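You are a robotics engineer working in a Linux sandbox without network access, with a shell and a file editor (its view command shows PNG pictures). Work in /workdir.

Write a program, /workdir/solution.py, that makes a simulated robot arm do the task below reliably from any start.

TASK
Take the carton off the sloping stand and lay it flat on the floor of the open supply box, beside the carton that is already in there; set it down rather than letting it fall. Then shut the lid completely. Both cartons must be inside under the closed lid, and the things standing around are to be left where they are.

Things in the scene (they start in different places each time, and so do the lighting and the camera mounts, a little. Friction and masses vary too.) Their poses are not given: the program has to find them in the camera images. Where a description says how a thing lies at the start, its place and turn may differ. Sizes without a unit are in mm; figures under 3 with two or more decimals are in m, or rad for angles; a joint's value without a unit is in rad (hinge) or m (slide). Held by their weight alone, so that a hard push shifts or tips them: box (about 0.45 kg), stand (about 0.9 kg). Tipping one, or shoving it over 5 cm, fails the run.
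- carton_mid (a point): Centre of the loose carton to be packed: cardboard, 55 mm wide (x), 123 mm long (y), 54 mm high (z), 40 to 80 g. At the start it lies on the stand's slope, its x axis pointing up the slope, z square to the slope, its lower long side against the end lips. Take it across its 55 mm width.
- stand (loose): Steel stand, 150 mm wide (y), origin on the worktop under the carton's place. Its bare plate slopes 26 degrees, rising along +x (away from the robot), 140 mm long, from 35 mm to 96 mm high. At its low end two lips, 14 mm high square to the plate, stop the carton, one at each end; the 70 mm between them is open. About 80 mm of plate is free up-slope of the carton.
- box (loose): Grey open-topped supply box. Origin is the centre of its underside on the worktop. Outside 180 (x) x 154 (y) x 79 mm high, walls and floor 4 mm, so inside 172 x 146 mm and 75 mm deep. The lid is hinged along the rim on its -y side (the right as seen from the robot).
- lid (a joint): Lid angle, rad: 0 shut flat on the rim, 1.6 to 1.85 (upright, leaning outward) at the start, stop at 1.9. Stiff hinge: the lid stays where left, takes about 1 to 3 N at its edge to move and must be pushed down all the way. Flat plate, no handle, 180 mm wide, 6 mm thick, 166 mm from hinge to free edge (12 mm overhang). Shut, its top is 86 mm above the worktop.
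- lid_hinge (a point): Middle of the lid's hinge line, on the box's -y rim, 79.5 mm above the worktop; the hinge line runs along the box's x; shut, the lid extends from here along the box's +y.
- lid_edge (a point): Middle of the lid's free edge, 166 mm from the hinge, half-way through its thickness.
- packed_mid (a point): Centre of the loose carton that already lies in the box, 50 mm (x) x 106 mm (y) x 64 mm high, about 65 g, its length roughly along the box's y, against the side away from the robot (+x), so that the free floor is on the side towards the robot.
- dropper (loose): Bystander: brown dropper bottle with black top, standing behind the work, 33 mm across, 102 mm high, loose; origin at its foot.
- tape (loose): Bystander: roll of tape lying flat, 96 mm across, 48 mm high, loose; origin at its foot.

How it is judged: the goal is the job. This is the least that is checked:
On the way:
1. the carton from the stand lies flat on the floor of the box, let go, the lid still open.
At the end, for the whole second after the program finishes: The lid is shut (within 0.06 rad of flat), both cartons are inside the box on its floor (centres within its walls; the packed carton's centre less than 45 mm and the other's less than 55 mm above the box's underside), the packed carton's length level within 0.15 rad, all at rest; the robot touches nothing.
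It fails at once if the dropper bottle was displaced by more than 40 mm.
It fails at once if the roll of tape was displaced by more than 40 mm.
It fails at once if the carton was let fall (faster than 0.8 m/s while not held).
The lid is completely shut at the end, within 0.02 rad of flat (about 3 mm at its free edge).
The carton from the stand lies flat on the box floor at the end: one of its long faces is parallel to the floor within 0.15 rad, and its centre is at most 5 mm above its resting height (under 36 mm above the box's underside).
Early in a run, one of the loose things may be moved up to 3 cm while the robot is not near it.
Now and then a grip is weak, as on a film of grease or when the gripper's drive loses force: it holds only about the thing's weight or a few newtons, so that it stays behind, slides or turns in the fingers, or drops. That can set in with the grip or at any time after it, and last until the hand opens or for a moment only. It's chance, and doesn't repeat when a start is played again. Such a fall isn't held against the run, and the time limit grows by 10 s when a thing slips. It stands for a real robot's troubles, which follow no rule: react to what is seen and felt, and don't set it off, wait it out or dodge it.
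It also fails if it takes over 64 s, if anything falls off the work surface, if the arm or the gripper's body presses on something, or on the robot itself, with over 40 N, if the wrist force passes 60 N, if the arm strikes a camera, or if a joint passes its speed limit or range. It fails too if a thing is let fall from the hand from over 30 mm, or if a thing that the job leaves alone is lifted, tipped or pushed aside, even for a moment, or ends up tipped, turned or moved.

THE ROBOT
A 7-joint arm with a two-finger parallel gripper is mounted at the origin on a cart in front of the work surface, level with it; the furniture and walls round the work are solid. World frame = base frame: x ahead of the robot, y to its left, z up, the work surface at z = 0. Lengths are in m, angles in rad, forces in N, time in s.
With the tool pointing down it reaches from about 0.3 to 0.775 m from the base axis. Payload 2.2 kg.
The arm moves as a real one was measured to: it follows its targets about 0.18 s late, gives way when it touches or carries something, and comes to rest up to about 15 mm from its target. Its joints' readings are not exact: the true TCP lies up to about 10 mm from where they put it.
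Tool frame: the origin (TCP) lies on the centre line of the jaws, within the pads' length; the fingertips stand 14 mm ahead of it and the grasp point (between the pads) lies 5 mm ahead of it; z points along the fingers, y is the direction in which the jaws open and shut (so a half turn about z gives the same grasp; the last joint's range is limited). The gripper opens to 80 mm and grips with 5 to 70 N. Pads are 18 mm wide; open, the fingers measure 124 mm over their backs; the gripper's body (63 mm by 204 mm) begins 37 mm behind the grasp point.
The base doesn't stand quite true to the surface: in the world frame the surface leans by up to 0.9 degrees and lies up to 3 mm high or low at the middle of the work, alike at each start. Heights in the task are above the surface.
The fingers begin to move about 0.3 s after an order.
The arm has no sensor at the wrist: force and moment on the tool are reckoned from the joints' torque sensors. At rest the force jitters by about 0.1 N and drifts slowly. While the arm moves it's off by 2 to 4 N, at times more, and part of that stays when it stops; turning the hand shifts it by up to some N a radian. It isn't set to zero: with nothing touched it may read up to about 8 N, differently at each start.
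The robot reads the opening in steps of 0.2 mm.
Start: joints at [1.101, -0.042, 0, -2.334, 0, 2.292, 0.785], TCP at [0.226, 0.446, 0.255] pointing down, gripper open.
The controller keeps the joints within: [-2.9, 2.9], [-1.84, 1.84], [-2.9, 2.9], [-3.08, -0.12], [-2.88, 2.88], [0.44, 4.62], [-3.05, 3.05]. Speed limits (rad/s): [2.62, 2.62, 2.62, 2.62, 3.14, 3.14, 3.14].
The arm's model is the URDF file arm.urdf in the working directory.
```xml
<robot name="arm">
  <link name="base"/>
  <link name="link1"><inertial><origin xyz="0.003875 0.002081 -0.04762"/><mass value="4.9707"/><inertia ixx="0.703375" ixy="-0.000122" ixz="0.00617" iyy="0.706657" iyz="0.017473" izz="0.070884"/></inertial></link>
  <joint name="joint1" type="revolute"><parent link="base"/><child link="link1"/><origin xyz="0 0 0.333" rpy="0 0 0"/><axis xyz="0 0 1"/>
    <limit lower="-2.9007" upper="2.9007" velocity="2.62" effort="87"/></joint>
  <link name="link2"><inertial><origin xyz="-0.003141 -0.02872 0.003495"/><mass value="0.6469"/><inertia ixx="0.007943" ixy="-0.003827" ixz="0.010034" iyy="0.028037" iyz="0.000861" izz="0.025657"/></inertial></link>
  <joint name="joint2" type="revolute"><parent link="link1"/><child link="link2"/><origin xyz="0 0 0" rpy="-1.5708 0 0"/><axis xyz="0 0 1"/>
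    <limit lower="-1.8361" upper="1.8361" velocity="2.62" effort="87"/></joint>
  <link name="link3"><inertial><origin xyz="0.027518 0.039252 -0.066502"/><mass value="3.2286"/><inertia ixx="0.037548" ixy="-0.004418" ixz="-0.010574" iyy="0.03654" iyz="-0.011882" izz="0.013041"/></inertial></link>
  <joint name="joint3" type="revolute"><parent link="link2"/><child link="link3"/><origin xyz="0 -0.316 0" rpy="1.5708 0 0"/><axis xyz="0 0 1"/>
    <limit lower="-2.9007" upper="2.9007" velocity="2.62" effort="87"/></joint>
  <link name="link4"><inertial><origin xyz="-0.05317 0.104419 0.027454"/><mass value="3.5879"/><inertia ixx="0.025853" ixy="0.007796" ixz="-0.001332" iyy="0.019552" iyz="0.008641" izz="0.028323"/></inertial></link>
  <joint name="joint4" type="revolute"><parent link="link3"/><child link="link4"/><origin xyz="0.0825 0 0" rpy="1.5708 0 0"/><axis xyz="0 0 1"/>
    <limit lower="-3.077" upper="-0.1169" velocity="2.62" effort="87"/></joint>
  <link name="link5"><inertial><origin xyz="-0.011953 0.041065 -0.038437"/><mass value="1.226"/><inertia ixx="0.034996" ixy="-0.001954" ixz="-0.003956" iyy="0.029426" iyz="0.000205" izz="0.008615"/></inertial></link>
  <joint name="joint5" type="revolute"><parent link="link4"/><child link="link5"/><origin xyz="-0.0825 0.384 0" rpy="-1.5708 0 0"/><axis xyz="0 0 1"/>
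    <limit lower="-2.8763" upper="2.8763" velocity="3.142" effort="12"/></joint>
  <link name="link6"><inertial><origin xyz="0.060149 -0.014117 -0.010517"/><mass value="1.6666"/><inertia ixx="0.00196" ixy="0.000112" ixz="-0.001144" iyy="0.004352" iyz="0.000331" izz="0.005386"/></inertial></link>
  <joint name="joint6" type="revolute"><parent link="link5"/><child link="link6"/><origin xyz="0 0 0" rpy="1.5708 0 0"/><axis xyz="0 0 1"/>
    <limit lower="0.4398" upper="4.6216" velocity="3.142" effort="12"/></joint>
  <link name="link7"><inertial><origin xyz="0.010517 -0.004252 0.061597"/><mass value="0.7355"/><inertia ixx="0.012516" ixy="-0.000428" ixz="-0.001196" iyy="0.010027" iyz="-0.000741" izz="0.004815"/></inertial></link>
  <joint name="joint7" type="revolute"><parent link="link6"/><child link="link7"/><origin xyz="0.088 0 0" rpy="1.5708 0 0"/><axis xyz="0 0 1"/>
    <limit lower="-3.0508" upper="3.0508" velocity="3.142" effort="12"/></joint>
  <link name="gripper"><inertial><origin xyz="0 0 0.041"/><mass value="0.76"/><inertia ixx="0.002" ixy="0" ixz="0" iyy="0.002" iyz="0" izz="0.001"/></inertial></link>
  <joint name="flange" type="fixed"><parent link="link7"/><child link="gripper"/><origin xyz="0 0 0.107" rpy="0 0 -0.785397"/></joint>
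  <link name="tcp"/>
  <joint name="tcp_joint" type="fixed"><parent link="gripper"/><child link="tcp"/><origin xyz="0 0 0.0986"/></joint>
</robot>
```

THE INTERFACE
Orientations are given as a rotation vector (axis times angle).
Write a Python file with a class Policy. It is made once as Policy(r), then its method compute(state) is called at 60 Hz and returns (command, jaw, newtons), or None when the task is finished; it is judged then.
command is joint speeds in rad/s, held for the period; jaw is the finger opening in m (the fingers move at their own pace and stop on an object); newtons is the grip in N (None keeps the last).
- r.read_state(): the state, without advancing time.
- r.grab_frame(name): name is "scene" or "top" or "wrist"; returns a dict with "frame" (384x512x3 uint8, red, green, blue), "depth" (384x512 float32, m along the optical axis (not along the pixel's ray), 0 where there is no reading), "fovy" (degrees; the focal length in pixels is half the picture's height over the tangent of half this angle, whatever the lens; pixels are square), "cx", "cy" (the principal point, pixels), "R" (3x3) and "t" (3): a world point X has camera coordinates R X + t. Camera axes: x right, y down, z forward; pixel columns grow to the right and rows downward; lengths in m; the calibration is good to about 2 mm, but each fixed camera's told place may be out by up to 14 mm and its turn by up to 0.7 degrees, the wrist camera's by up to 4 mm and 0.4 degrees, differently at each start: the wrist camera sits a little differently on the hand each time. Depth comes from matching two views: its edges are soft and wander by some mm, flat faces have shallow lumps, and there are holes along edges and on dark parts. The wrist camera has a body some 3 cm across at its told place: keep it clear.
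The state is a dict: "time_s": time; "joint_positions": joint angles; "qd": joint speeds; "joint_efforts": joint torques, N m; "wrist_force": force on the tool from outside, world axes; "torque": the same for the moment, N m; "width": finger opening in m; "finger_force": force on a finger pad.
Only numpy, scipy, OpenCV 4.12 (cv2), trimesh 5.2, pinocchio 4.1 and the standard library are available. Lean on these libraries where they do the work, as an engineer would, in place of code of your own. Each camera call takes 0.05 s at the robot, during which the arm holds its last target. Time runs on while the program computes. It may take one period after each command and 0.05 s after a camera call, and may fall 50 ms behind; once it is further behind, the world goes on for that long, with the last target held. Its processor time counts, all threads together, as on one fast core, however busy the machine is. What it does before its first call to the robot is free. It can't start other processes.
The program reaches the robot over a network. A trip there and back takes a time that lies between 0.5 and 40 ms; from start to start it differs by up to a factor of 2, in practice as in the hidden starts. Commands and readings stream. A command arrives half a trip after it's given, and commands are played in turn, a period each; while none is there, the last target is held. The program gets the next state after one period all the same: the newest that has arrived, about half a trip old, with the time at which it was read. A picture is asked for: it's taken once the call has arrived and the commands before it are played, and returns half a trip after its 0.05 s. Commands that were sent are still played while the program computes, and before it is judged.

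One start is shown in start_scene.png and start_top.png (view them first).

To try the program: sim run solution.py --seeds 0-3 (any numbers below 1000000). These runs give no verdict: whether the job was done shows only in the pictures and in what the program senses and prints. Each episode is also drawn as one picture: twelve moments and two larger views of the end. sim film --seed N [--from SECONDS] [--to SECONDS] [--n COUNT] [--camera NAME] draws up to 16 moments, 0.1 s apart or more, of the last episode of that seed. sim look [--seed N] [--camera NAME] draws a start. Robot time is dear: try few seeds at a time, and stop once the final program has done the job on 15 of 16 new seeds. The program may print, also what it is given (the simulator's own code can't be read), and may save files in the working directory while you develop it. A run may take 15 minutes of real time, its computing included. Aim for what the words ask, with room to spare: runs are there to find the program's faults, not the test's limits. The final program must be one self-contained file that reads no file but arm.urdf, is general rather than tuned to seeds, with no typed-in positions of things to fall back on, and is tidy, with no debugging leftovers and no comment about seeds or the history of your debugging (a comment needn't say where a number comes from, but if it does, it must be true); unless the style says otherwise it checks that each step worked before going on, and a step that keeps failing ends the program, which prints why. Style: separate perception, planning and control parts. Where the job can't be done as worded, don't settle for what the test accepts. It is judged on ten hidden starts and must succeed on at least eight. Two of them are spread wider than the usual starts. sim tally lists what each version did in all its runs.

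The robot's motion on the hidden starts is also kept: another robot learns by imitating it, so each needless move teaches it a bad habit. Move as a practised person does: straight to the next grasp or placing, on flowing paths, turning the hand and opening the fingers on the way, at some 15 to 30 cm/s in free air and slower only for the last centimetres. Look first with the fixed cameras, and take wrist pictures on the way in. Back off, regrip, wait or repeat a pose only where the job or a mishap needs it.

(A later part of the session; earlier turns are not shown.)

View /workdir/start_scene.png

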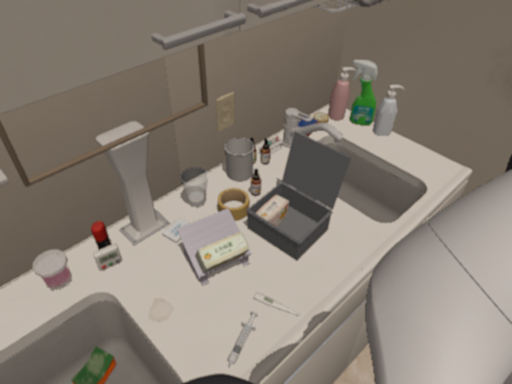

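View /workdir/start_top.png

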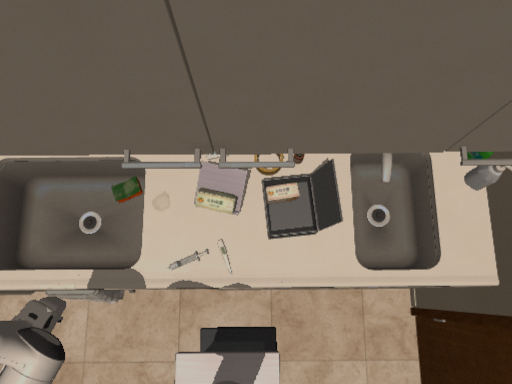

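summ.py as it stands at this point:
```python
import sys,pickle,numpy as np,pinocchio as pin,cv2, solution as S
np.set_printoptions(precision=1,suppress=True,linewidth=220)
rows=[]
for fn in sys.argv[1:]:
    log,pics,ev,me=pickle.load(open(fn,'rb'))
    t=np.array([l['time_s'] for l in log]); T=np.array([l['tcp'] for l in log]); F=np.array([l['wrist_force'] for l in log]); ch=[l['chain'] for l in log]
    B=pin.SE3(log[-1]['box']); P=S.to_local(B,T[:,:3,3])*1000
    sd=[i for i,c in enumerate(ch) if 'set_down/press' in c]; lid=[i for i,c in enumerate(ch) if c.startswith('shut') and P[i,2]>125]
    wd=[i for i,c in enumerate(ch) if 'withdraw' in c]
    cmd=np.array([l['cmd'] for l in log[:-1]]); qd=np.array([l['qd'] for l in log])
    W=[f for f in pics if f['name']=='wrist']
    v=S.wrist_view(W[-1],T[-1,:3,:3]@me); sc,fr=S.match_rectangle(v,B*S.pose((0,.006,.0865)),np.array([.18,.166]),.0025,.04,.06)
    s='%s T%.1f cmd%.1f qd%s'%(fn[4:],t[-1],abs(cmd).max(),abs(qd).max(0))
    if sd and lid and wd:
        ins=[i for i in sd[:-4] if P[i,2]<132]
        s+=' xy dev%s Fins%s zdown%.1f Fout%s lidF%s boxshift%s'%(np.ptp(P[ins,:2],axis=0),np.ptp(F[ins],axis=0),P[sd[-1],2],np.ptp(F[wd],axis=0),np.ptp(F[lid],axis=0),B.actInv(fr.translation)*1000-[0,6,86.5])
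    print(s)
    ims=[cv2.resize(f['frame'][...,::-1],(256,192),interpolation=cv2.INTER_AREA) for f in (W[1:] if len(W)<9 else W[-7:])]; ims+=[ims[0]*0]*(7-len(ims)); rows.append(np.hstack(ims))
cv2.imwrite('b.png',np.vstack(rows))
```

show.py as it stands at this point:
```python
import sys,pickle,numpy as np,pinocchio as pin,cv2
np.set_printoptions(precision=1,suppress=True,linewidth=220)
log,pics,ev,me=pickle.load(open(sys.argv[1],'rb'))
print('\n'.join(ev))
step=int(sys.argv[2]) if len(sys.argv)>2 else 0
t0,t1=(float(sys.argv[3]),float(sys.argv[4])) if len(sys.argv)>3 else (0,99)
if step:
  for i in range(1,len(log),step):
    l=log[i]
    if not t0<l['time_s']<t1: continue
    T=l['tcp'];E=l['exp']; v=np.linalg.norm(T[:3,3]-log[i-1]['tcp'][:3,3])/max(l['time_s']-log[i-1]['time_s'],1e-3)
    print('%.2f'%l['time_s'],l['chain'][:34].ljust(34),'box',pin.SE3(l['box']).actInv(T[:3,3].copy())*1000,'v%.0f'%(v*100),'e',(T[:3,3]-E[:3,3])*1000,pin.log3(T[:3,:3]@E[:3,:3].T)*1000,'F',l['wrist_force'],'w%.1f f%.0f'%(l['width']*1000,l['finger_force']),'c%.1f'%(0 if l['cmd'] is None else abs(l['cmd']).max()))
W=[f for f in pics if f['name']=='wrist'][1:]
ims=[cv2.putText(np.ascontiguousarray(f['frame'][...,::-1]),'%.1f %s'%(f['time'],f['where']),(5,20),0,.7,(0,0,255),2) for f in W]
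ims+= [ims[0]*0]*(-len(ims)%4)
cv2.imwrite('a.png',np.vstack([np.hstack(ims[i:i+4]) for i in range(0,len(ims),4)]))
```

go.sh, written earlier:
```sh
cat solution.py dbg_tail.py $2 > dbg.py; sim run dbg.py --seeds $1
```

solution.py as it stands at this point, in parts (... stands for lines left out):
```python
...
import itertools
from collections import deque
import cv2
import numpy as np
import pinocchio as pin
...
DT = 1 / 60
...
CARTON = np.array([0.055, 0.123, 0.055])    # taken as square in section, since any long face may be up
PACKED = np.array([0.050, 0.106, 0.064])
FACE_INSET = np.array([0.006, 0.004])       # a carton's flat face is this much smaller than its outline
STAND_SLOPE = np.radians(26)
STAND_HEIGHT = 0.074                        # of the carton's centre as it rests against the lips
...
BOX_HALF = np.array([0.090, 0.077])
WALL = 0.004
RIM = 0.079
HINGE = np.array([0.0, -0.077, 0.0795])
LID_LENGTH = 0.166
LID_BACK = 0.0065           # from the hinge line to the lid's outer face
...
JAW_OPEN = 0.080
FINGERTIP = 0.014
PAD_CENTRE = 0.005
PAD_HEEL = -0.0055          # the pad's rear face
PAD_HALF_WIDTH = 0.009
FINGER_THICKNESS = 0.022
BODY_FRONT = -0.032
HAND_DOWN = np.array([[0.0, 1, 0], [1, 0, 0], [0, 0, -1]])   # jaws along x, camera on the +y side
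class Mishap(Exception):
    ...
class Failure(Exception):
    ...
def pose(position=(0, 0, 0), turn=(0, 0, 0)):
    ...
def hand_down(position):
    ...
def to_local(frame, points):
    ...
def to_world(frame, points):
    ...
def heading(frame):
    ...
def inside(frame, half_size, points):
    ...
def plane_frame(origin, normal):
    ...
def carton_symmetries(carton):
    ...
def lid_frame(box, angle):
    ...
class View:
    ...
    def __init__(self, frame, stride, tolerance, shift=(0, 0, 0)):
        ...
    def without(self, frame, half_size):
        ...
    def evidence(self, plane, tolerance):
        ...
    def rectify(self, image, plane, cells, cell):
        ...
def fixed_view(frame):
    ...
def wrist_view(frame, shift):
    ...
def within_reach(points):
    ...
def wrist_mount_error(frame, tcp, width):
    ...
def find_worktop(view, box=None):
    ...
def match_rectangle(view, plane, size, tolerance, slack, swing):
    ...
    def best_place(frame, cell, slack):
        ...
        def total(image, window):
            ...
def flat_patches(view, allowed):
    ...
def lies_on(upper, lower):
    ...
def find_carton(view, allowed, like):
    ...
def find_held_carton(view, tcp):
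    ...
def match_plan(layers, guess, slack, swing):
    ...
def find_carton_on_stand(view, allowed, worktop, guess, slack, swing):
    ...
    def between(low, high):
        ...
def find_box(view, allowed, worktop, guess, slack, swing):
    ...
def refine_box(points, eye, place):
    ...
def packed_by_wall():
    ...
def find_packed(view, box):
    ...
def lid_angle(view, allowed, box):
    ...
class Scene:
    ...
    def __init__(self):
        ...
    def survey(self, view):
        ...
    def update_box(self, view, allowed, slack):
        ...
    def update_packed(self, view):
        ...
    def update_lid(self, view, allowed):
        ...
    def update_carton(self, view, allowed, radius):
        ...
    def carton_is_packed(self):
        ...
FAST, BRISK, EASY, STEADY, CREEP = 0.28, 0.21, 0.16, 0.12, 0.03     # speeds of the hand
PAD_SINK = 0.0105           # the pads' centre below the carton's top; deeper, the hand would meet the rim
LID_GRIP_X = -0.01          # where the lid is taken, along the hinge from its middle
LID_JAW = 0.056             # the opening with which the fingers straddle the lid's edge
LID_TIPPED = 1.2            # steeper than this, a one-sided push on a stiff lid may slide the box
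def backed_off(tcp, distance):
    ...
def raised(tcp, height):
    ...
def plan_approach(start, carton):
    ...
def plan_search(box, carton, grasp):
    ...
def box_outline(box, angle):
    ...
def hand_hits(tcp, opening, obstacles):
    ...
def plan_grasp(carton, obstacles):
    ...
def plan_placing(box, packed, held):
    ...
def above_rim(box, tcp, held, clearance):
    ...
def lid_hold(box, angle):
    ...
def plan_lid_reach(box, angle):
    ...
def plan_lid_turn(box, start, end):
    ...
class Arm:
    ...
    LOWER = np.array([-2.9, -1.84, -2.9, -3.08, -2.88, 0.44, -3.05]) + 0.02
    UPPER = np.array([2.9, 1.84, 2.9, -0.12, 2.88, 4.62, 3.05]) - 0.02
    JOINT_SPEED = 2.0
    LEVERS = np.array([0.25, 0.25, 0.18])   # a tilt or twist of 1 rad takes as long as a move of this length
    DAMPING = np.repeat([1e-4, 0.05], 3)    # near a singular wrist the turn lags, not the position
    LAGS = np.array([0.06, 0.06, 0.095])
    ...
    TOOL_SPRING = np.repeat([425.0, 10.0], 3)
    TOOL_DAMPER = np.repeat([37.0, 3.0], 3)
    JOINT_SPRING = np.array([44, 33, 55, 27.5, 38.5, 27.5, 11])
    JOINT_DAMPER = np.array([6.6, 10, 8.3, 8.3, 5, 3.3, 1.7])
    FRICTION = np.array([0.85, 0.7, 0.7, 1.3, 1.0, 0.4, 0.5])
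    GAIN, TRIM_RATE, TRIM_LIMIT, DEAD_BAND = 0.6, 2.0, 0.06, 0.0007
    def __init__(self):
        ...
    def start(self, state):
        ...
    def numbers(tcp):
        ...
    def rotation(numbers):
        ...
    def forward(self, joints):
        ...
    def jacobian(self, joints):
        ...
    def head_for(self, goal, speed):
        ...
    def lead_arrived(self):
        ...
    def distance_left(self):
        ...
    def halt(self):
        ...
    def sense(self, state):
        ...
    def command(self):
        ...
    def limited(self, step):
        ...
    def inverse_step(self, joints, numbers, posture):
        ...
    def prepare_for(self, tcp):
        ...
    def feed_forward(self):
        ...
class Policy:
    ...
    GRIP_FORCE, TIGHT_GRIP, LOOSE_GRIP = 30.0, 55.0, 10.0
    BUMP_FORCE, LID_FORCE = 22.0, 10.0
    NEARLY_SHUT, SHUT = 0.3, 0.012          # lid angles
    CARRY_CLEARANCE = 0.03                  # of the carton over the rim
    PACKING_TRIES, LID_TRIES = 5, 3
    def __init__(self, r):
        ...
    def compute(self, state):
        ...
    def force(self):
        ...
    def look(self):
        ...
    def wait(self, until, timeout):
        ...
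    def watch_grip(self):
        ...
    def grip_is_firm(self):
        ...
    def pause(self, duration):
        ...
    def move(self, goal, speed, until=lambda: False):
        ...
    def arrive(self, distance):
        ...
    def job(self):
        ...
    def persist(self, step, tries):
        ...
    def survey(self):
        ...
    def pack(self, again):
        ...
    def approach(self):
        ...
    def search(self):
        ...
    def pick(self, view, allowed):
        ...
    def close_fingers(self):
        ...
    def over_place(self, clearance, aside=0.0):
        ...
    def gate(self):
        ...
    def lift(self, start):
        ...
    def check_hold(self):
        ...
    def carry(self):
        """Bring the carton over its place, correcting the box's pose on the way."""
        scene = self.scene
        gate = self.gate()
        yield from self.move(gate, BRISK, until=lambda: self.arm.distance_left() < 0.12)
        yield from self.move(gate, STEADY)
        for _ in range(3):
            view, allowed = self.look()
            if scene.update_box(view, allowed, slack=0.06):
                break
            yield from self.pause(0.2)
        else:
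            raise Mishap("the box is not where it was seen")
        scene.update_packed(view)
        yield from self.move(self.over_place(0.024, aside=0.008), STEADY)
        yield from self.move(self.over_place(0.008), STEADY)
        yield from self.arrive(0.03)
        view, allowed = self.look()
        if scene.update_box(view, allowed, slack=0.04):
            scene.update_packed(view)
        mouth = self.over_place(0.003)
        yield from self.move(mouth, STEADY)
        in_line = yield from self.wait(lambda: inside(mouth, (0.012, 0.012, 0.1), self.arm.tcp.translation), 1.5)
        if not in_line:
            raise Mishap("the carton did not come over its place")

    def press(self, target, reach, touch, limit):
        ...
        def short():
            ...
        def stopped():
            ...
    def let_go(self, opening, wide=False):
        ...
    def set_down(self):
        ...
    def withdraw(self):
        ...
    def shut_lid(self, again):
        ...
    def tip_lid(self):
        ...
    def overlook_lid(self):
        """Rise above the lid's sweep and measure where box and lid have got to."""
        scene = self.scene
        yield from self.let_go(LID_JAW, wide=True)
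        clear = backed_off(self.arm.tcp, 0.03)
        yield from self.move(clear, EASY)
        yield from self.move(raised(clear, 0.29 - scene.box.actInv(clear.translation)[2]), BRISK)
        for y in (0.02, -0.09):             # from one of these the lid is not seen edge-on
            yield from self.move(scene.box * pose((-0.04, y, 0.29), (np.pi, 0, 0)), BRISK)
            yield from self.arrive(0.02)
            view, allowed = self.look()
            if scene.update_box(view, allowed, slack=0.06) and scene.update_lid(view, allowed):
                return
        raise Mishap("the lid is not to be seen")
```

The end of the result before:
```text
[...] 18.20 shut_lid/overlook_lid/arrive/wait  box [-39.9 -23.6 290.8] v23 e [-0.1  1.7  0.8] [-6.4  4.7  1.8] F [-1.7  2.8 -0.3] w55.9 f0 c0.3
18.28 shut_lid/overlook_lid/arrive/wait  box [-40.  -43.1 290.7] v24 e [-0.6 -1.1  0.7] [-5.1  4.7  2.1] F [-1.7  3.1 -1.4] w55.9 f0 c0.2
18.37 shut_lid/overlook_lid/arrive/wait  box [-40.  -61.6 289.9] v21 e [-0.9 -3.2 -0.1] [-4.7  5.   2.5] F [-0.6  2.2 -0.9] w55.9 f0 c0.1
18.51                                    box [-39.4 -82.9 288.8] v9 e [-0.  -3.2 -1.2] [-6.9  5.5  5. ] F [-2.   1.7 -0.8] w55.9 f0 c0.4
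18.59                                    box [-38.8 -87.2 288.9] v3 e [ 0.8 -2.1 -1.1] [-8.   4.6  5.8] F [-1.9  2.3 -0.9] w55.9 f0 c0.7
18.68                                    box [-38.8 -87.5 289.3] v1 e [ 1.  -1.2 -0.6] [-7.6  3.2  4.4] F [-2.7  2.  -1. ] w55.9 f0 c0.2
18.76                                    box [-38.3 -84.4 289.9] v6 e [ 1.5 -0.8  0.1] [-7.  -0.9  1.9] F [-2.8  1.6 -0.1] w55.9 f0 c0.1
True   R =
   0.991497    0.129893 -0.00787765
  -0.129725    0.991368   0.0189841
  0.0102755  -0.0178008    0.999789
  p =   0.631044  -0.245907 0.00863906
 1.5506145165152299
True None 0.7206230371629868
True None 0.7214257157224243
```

```bash
cd /workdir && python - <<'E'
s=open('solution.py').read()
old='''            if scene.update_box(view, allowed, slack=0.06) and scene.update_lid(view, allowed):
'''
new='''            scene.update_box(view, allowed, slack=0.06)
            if scene.update_lid(view, allowed):
'''
assert old in s
open('solution.py','w').write(s.replace(old,new))
E
mv d/r_* old/; bash go.sh 4 inj5.py; python summ.py d/r_*; python show.py d/r_* | tail -4 | cut -c1-200; awk 'length>116' solution.py; sed -n '/^def lid_hold/,/^# ---/p;/def withdraw/,$p' solution.py; grep -n "lid_touch\|LID_PUSH\|LID_PRESS\|plan_lid_sweep\|LEVER\b" solution.py
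```

```text
seed 4: ran (21.97 s)
  peaks (forces smoothed over 0.04 s; joint_speed as a share of its limit): {'wrist_N': 10.22, 'joint_speed': 0.45}
  printed:
    11.5 s: the hand bumped into something
    16.2 s: the hand bumped into something
    d/r_20977_3157.pkl mount [-1.2  0.2 -3.6] lid -0.0020812539026743987
seed 4 drawn, picture: /workdir/pics/film_53_4.png
1 run
20977_3157.pkl T20.6 cmd2.0 qd[1.1 0.7 0.8 0.6 1.  0.8 1.4] xy dev[0.8 2.5] Fins[2.3 2.2 2. ] zdown55.2 Fout[2.4 2.5 3.4] lidF[ 6.1 34.2  9.3] boxshift[-1.2 -0.3 -0. ]
9.22 withdraw cpu82 tcp[ 597.6 -233.3  173.2] C[ 601.8 -237.4   40.7][ -13.1  -47.2 -170.5] B[ 629.6 -244.2    8.5][ -20.4  -10.8 -164.5] P[49.2 -3.  36. ][ 0.   0.  39.2] lid1.671 HNone
13.65 overlook_lid cpu59 tcp[ 593.7 -229.9  296.9] C[ 601.8 -237.4   40.7][ -13.1  -47.2 -170.5] B[ 631.  -246.1    8.7][ -17.7  -10.5 -131.4] P[49.2 -3.  36. ][ 0.   0.  39.2] lid1.550 HNone
17.69 overlook_lid cpu56 tcp[ 606.1 -204.4  294.4] C[ 601.8 -237.4   40.7][ -13.1  -47.2 -170.5] B[ 631.  -246.1    8.7][ -17.7  -10.5 -131.4] P[49.2 -3.  36. ][ 0.   0.  39.2] lid0.717 HNone
20.62 shut_lid cpu30 tcp[ 629.2 -171.2  168.6] C[ 601.8 -237.4   40.7][ -13.1  -47.2 -170.5] B[ 631.  -246.1    8.7][ -17.7  -10.5 -131.4] P[49.2 -3.  36. ][ 0.   0.  39.2] lid-0.002 HNone
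def lid_hold(box, angle):
    """The hand's pose on the lid at an angle, with one fingertip on its outer face.

    Down to LID_TIPPED the pads pinch the free edge and turn with it. From there the fingers open
    and the hand rights itself, while that fingertip pushes on and draws towards the hinge, so that
    its drag holds the box down. The other finger ends beyond the edge, a little higher.
    """
    radius = np.interp(angle, (0, 0.8, LID_TIPPED, 1.8), (0.122, 0.135, 0.145, 0.147))
    opening = np.interp(angle, (0.7, LID_TIPPED), (LID_JAW, LID_BACK))
    lean = min(np.pi / 2 - angle, 0.65 * angle - 0.15)
    stretch = np.clip(3 * (np.hypot(*box.act(HINGE)[:2]) - 0.67), 0, 0.3)     # a tilt to reach a far box
    fingertip = lid_frame(pose(), angle).act(np.array([LID_GRIP_X, radius, LID_BACK]))
    return (box * pose(fingertip, (np.pi - lean, 0, 0)) * pose(turn=(0, stretch, 0))
            * pose((0, -opening / 2, -FINGERTIP)))


def plan_lid_reach(box, angle):
    """Waypoints from over the box, past the lid's free edge, until the fingers straddle it."""
    hold = lid_hold(box, angle)
    return [backed_off(hold, 0.052) * pose((0, -0.022, 0)), backed_off(hold, 0.042), backed_off(hold, 0.02)]


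def plan_lid_turn(box, start, end):
    return [lid_hold(box, angle) for angle in np.linspace(start, end, 2 + int(abs(start - end) / 0.1))[1:]]


# ----------------------------------------------------------------------------------------
    def withdraw(self):
        """Rise out of the box, starting the turn for the lid, and see that the carton lies flat."""
        scene = self.scene
        x, y, _ = scene.box.actInv(self.arm.tcp.translation)
        yield from self.move(scene.box * hand_down((x, y, RIM)), STEADY)
        yield from self.move(scene.box * hand_down((x, max(y, 0.005), 0.26)) * pose(turn=(0, 0, 0.4)), FAST)
        view, allowed = self.look()
        scene.update_box(view, allowed, slack=0.02)
        scene.update_lid(view, allowed)
        if not (scene.update_carton(view, allowed, radius=0.1) and scene.carton_is_packed()):
            raise Mishap("the carton is not seen lying flat in the box")

    def shut_lid(self, again):
        """Tip the lid over by its edge, sweep it down, press it home and see that it is shut."""
        scene = self.scene
        self.jaw, self.grip = LID_JAW, self.GRIP_FORCE
        if again and scene.lid > self.NEARLY_SHUT:
            yield from self.overlook_lid()
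        if scene.lid > self.NEARLY_SHUT:
            self.arm.prepare_for(lid_hold(scene.box, scene.lid))
            for waypoint, speed in zip(plan_lid_reach(scene.box, scene.lid), (FAST, EASY, EASY)):
                yield from self.move(waypoint, speed)
        untouched = self.force()
        if scene.lid > LID_TIPPED:
            yield from self.tip_lid()
        if scene.lid > self.NEARLY_SHUT:
            for waypoint in plan_lid_turn(scene.box, min(scene.lid, LID_TIPPED), 0.15):
                yield from self.move(waypoint, BRISK)
        shut = lid_hold(scene.box, 0.0)
        yield from self.move(raised(shut, 0.008), STEADY)
        self.arm.head_for(raised(shut, -0.012), CREEP)
        yield from self.wait(lambda: self.force()[2] - untouched[2] > self.LID_FORCE, 1.5)
        self.arm.halt()

        yield from self.move(raised(shut, 0.07), BRISK)
        yield from self.arrive(0.015)
        if not scene.update_lid(*self.look()) or scene.lid > self.SHUT:
            raise Mishap("the lid is not seen shut")

    def tip_lid(self):
        """Pinch the lid's edge, turn it past upright without pushing the box, and loose it on the move."""
        scene = self.scene
        self.jaw = 0.0
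        yield from self.move(lid_hold(scene.box, scene.lid), STEADY)
        yield from self.wait(lambda: self.state["width"] < LID_BACK + 0.012, 1.5)
        for waypoint in plan_lid_turn(scene.box, scene.lid, LID_TIPPED):
            yield from self.move(waypoint, BRISK)
        self.jaw = LID_JAW
        if self.state["width"] < LID_BACK / 2:
            raise Mishap("the fingers missed the lid's edge")

    def overlook_lid(self):
        """Rise above the lid's sweep and measure where box and lid have got to."""
        scene = self.scene
        yield from self.let_go(LID_JAW, wide=True)
        clear = backed_off(self.arm.tcp, 0.03)
        yield from self.move(clear, EASY)
        yield from self.move(raised(clear, 0.29 - scene.box.actInv(clear.translation)[2]), BRISK)
        for y in (0.02, -0.09):             # from one of these the lid is not seen edge-on
            yield from self.move(scene.box * pose((-0.04, y, 0.29), (np.pi, 0, 0)), BRISK)
            yield from self.arrive(0.02)
            view, allowed = self.look()
            scene.update_box(view, allowed, slack=0.06)
            if scene.update_lid(view, allowed):
                return
        raise Mishap("the lid is not to be seen")
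```

```bash
cd /workdir && sed -i 's/and loose it on the move\./and let go on the move./' solution.py && awk 'length>116' solution.py; cat > sheet.py <<'E'
import sys,glob,os,cv2,numpy as np
rows=[]
for s in sys.argv[1:]:
    im=cv2.imread(max(glob.glob('pics/film_*_%s.png'%s),key=os.path.getmtime))
    t=lambda i:im[i//4*225:i//4*225+225,i%4*300:i%4*300+300]
    row=np.hstack([t(0),t(7),t(8),t(11),cv2.resize(im[675:,:600],(300,225),interpolation=cv2.INTER_AREA),cv2.resize(im[675:,600:],(300,225),interpolation=cv2.INTER_AREA)])
    rows.append(cv2.putText(row.copy(),s,(5,40),0,.7,(0,0,255),2))
cv2.imwrite('c.png',np.vstack(rows))
E
sim run solution.py --seeds 200-207 | grep -v drawn; python sheet.py $(seq 200 207)
```

View /workdir/c.png

```text
seed 200: ran (14.91 s, 0.15 s of it while the program computed)
  peaks (forces smoothed over 0.04 s; joint_speed as a share of its limit): {'wrist_N': 9.94, 'joint_speed': 0.46}
seed 201: ran (15.47 s, 0.06 s of it while the program computed)
  peaks (forces smoothed over 0.04 s; joint_speed as a share of its limit): {'wrist_N': 11.99, 'joint_speed': 0.48}
seed 202: ran (15.56 s, 0.06 s of it while the program computed)
  peaks (forces smoothed over 0.04 s; joint_speed as a share of its limit): {'wrist_N': 11.23, 'joint_speed': 0.47}
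seed 203: ran (15.73 s, 0.07 s of it while the program computed)
  peaks (forces smoothed over 0.04 s; joint_speed as a share of its limit): {'wrist_N': 11.43, 'joint_speed': 0.41}
seed 204: ran (15.23 s)
  peaks (forces smoothed over 0.04 s; joint_speed as a share of its limit): {'wrist_N': 10.56, 'joint_speed': 0.47}
seed 205: ran (15.22 s, 0.14 s of it while the program computed)
  peaks (forces smoothed over 0.04 s; joint_speed as a share of its limit): {'wrist_N': 10.1, 'joint_speed': 0.38}
seed 206: ran (16.17 s, 0.06 s of it while the program computed)
  peaks (forces smoothed over 0.04 s; joint_speed as a share of its limit): {'wrist_N': 10.85, 'joint_speed': 0.54}
seed 207: ran (16.22 s)
  peaks (forces smoothed over 0.04 s; joint_speed as a share of its limit): {'wrist_N': 11.05, 'joint_speed': 0.67}
8 run
```

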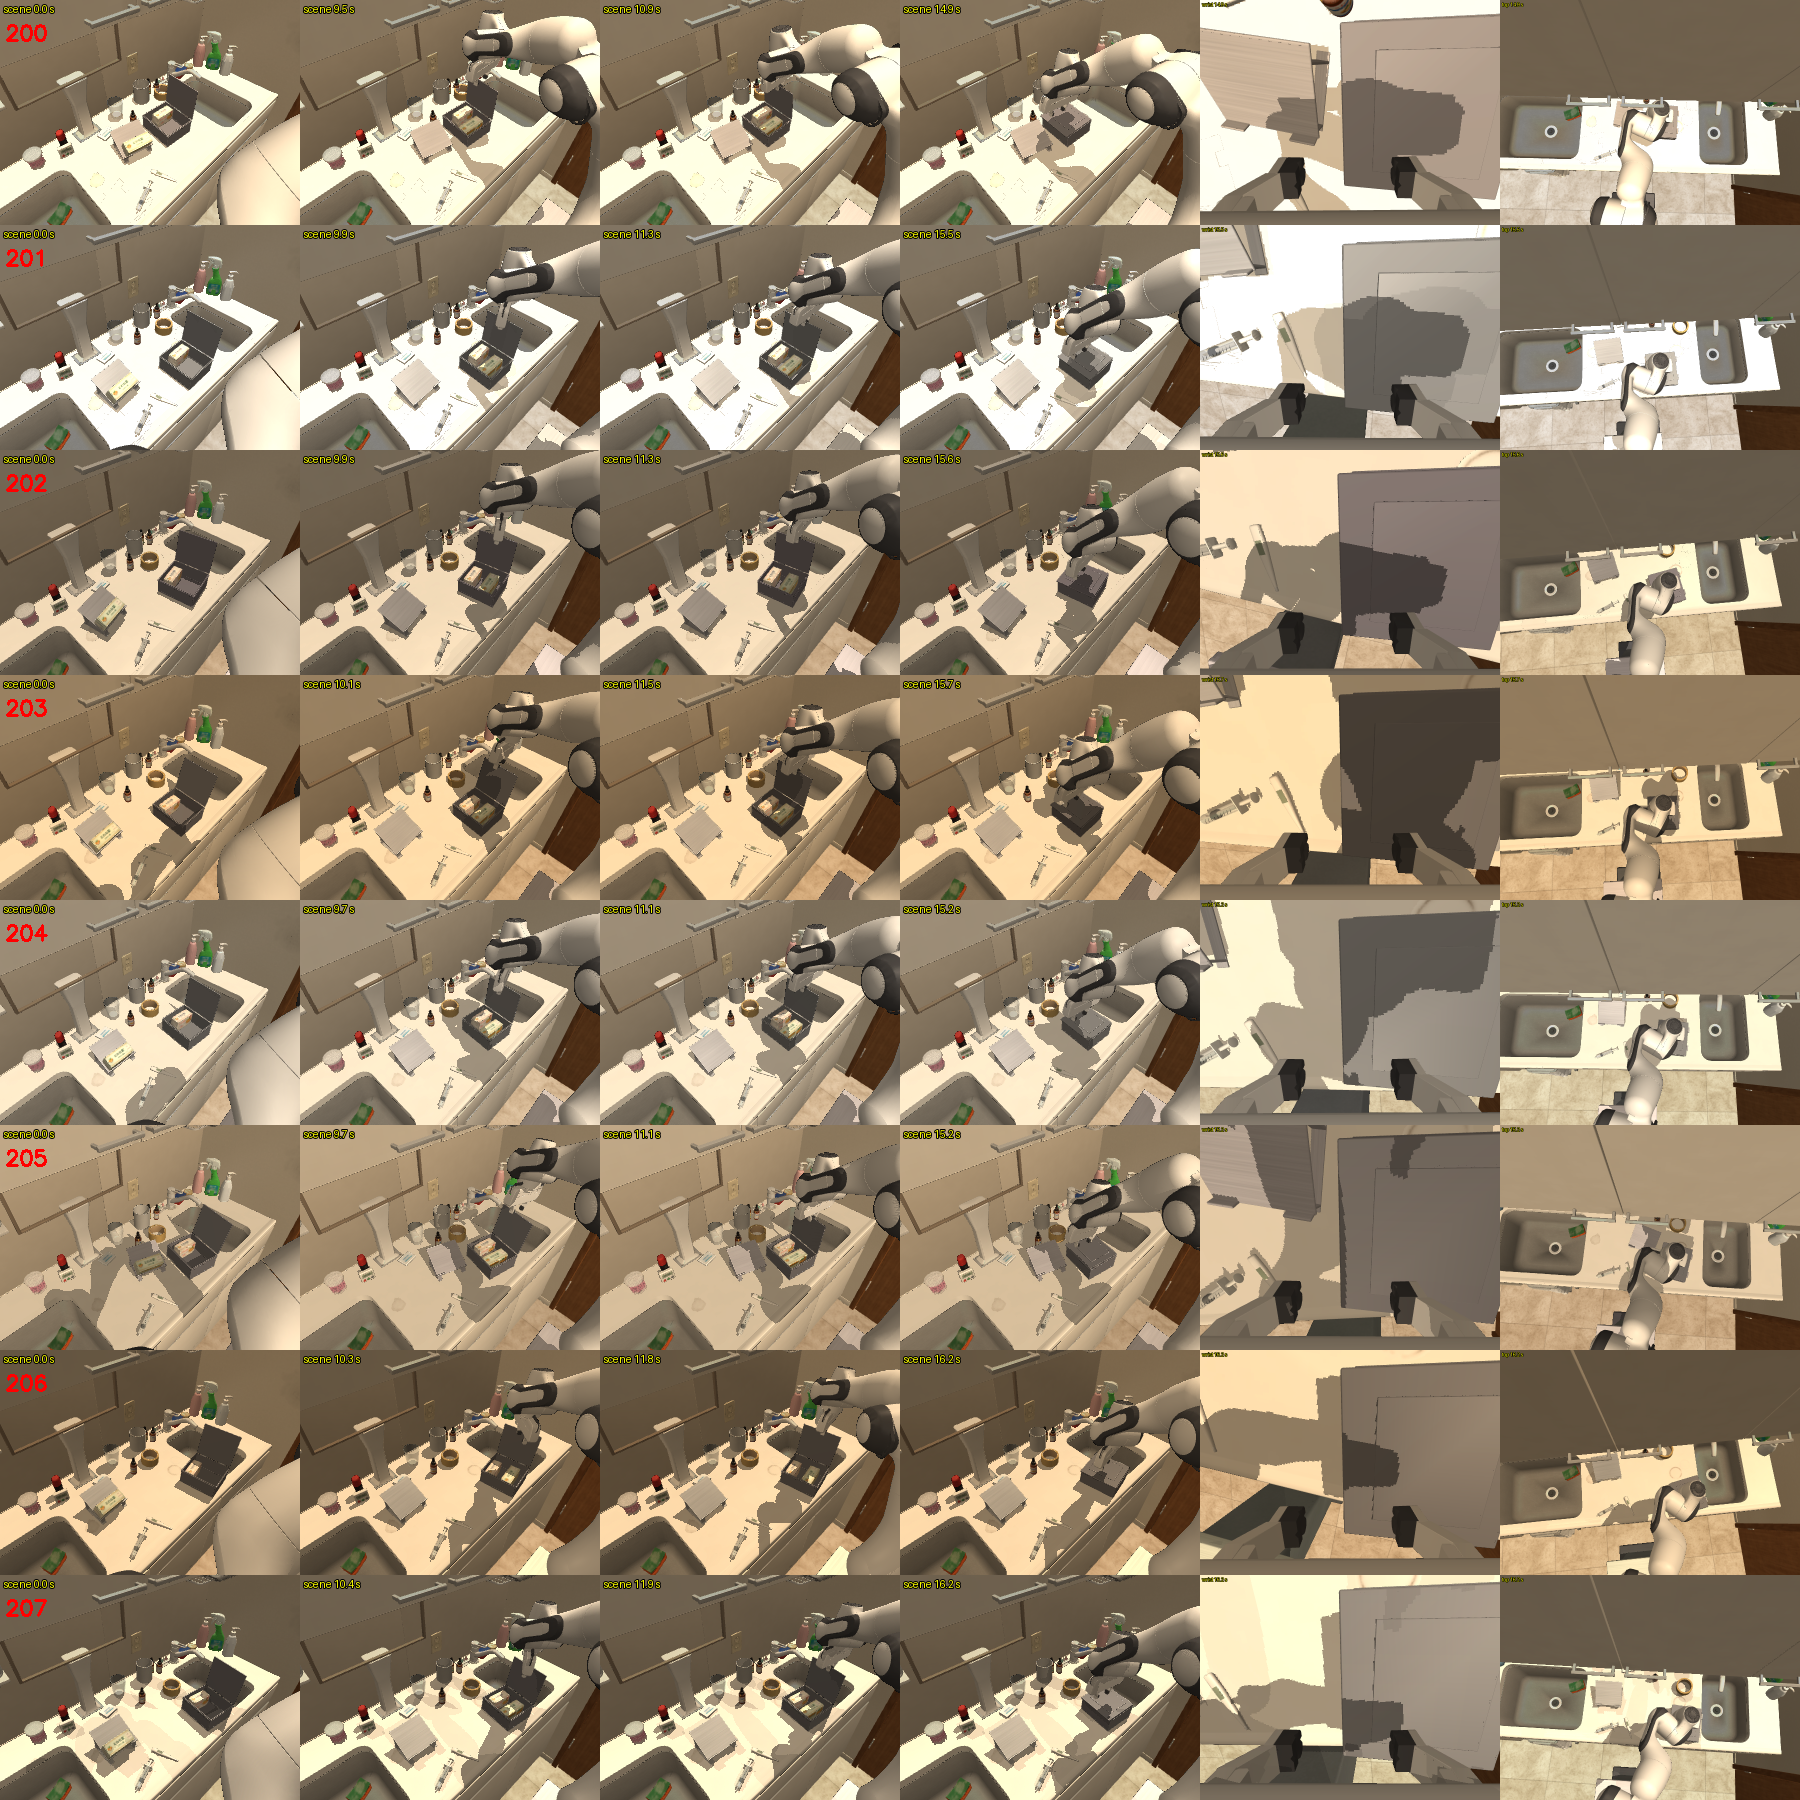

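```bash
cd /workdir && sim run solution.py --seeds 208-215 | grep -v drawn; python sheet.py $(seq 208 215); sim tally | tail -6
```

View /workdir/c.png

```text
seed 208: ran (15.17 s, 0.08 s of it while the program computed)
  peaks (forces smoothed over 0.04 s; joint_speed as a share of its limit): {'wrist_N': 13.78, 'joint_speed': 0.41}
seed 209: ran (15.17 s, 0.06 s of it while the program computed)
  peaks (forces smoothed over 0.04 s; joint_speed as a share of its limit): {'wrist_N': 11.28, 'joint_speed': 0.45}
seed 210: ran (14.92 s, 0.11 s of it while the program computed)
  peaks (forces smoothed over 0.04 s; joint_speed as a share of its limit): {'wrist_N': 9.85, 'joint_speed': 0.49}
seed 211: ran (15.78 s)
  peaks (forces smoothed over 0.04 s; joint_speed as a share of its limit): {'wrist_N': 11.21, 'joint_speed': 0.5}
seed 212: ran (16.0 s)
  peaks (forces smoothed over 0.04 s; joint_speed as a share of its limit): {'wrist_N': 11.65, 'joint_speed': 0.49}
seed 213: ran (14.88 s)
  peaks (forces smoothed over 0.04 s; joint_speed as a share of its limit): {'wrist_N': 12.48, 'joint_speed': 0.38}
seed 214: ran (16.22 s, 0.07 s of it while the program computed)
  peaks (forces smoothed over 0.04 s; joint_speed as a share of its limit): {'wrist_N': 9.5, 'joint_speed': 0.4}
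seed 215: ran (19.19 s)
  peaks (forces smoothed over 0.04 s; joint_speed as a share of its limit): {'wrist_N': 11.29, 'joint_speed': 0.47}
  printed:
    4.0 s: the carton slipped out of the fingers
8 run
version 11, solution.py: 4 runs, on seeds 100-103; peak wrist force 30 N, highest fall 0 mm, largest shift of a thing to be left alone 0 mm
version 12, dbg.py: 1 runs, on seeds 102; peak wrist force 30 N, highest fall 0 mm, largest shift of a thing to be left alone 0 mm
version 13, dbg.py: 5 runs, on seeds 2-3,6,10,102; peak wrist force 12 N, highest fall 1 mm, largest shift of a thing to be left alone 0 mm
version 14, dbg.py: 1 runs, on seeds 4; peak wrist force 12 N, highest fall 0 mm, largest shift of a thing to be left alone 0 mm
version 15, dbg.py: 1 runs, on seeds 4; peak wrist force 10 N, highest fall 0 mm, largest shift of a thing to be left alone 0 mm
version 16, solution.py as it stands: 16 runs, on seeds 200-215; peak wrist force 14 N, highest fall 1 mm, largest shift of a thing to be left alone 0 mm
```

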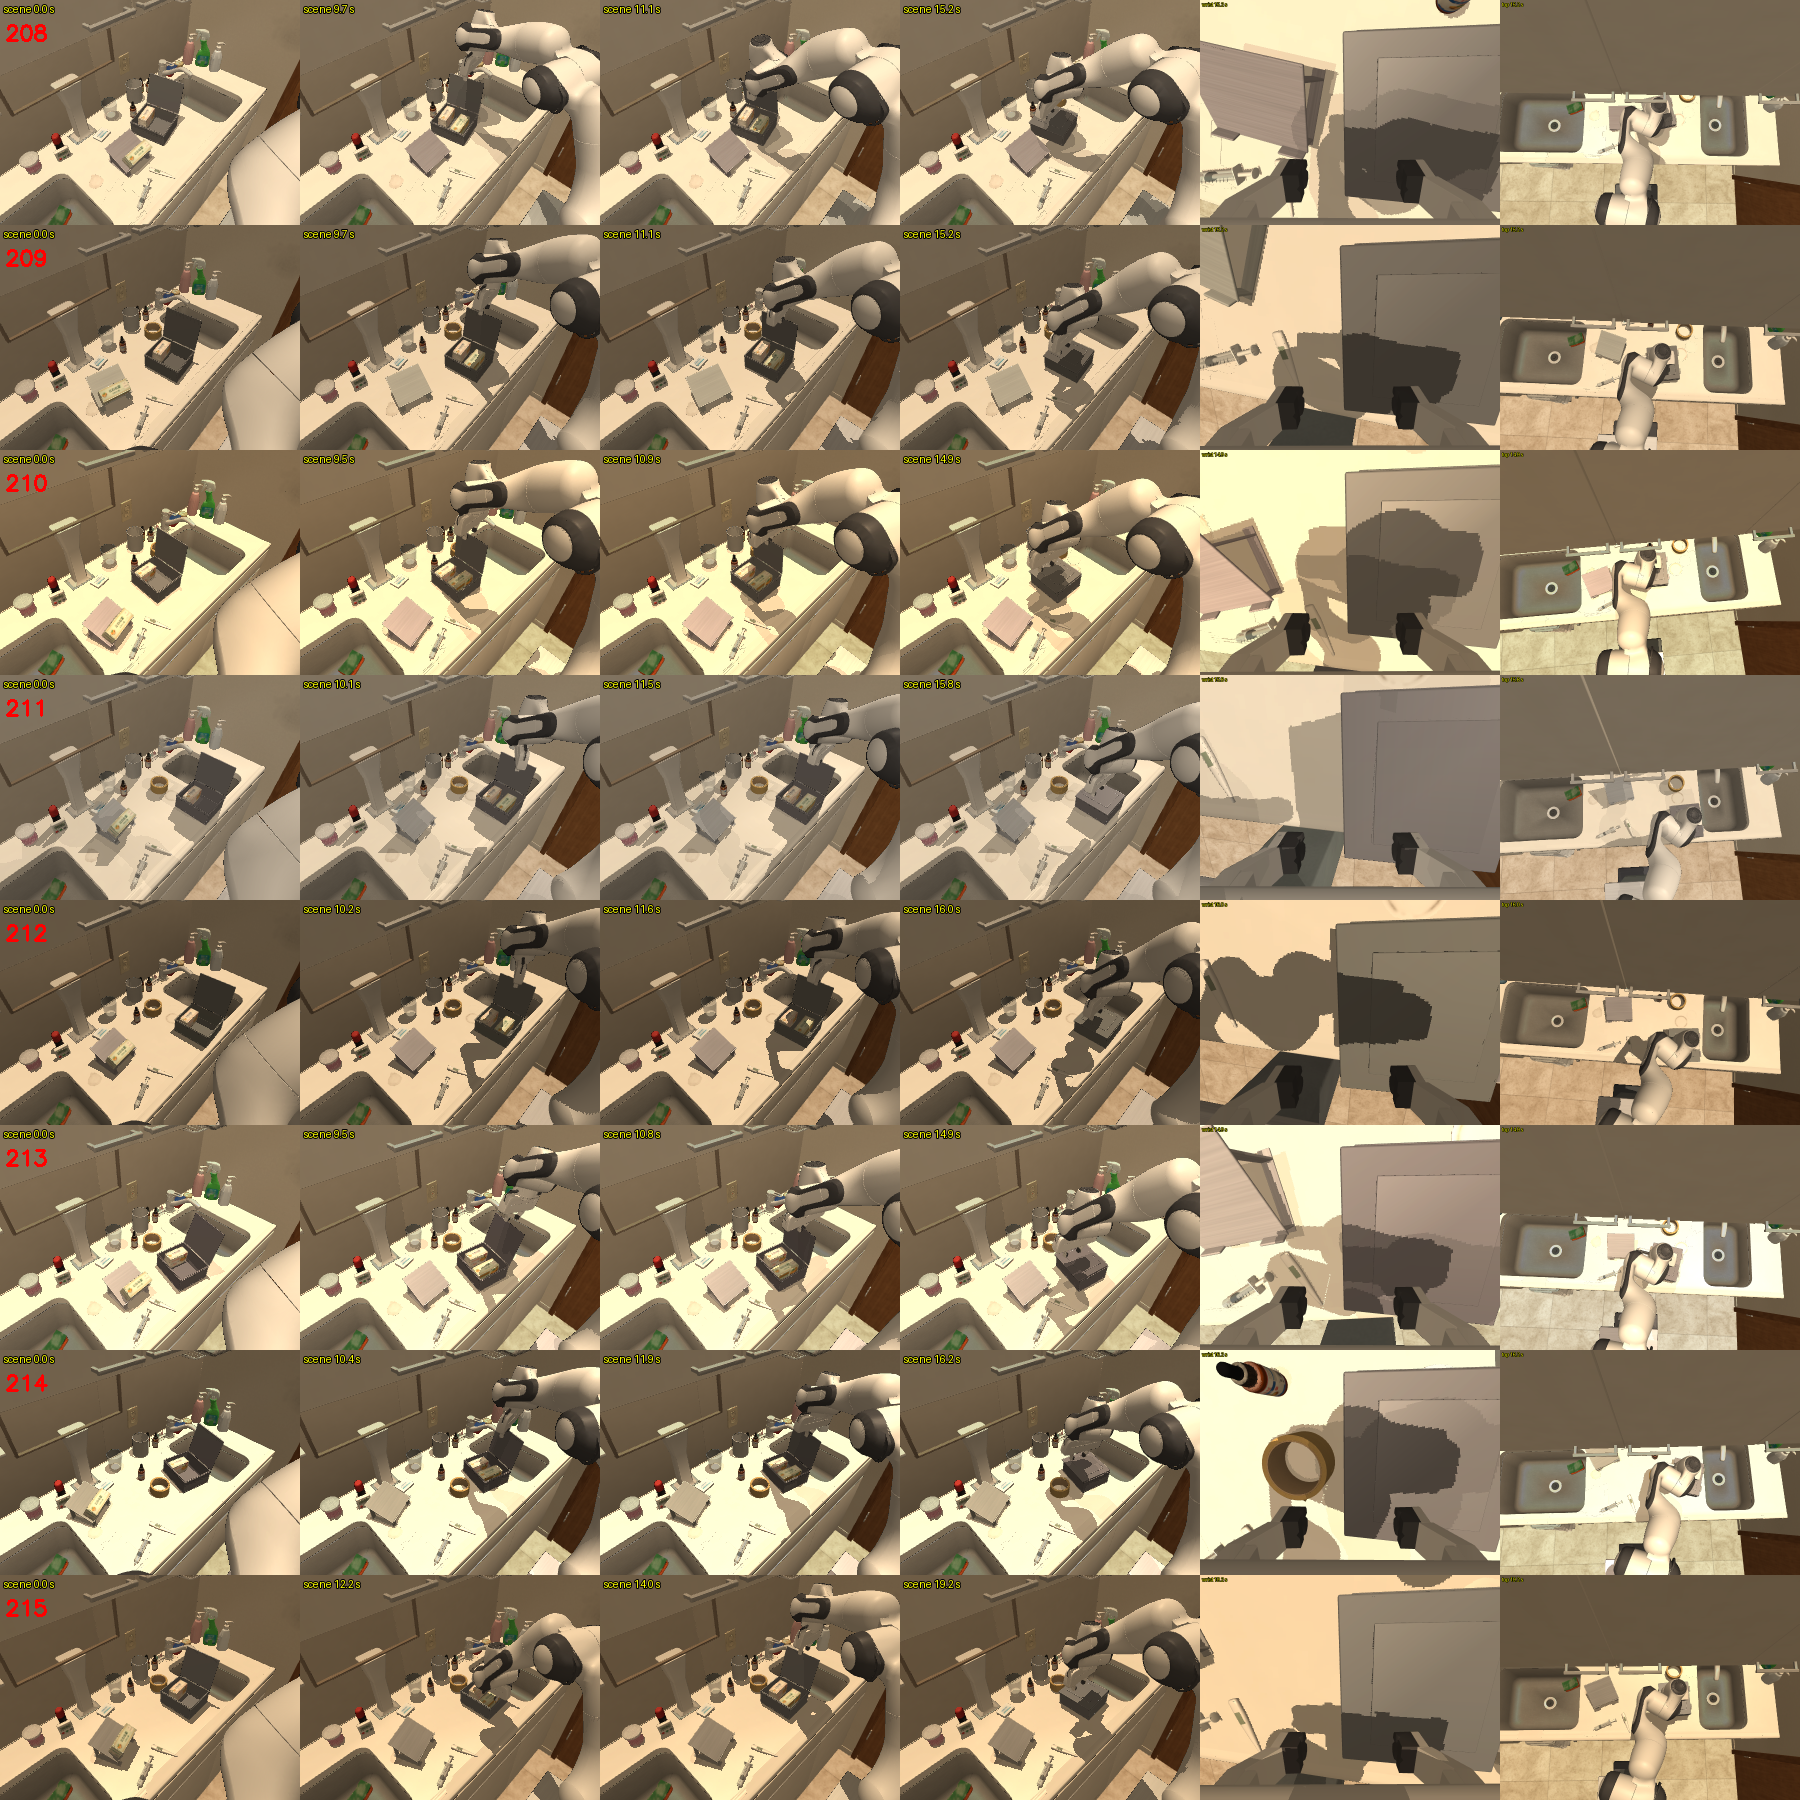

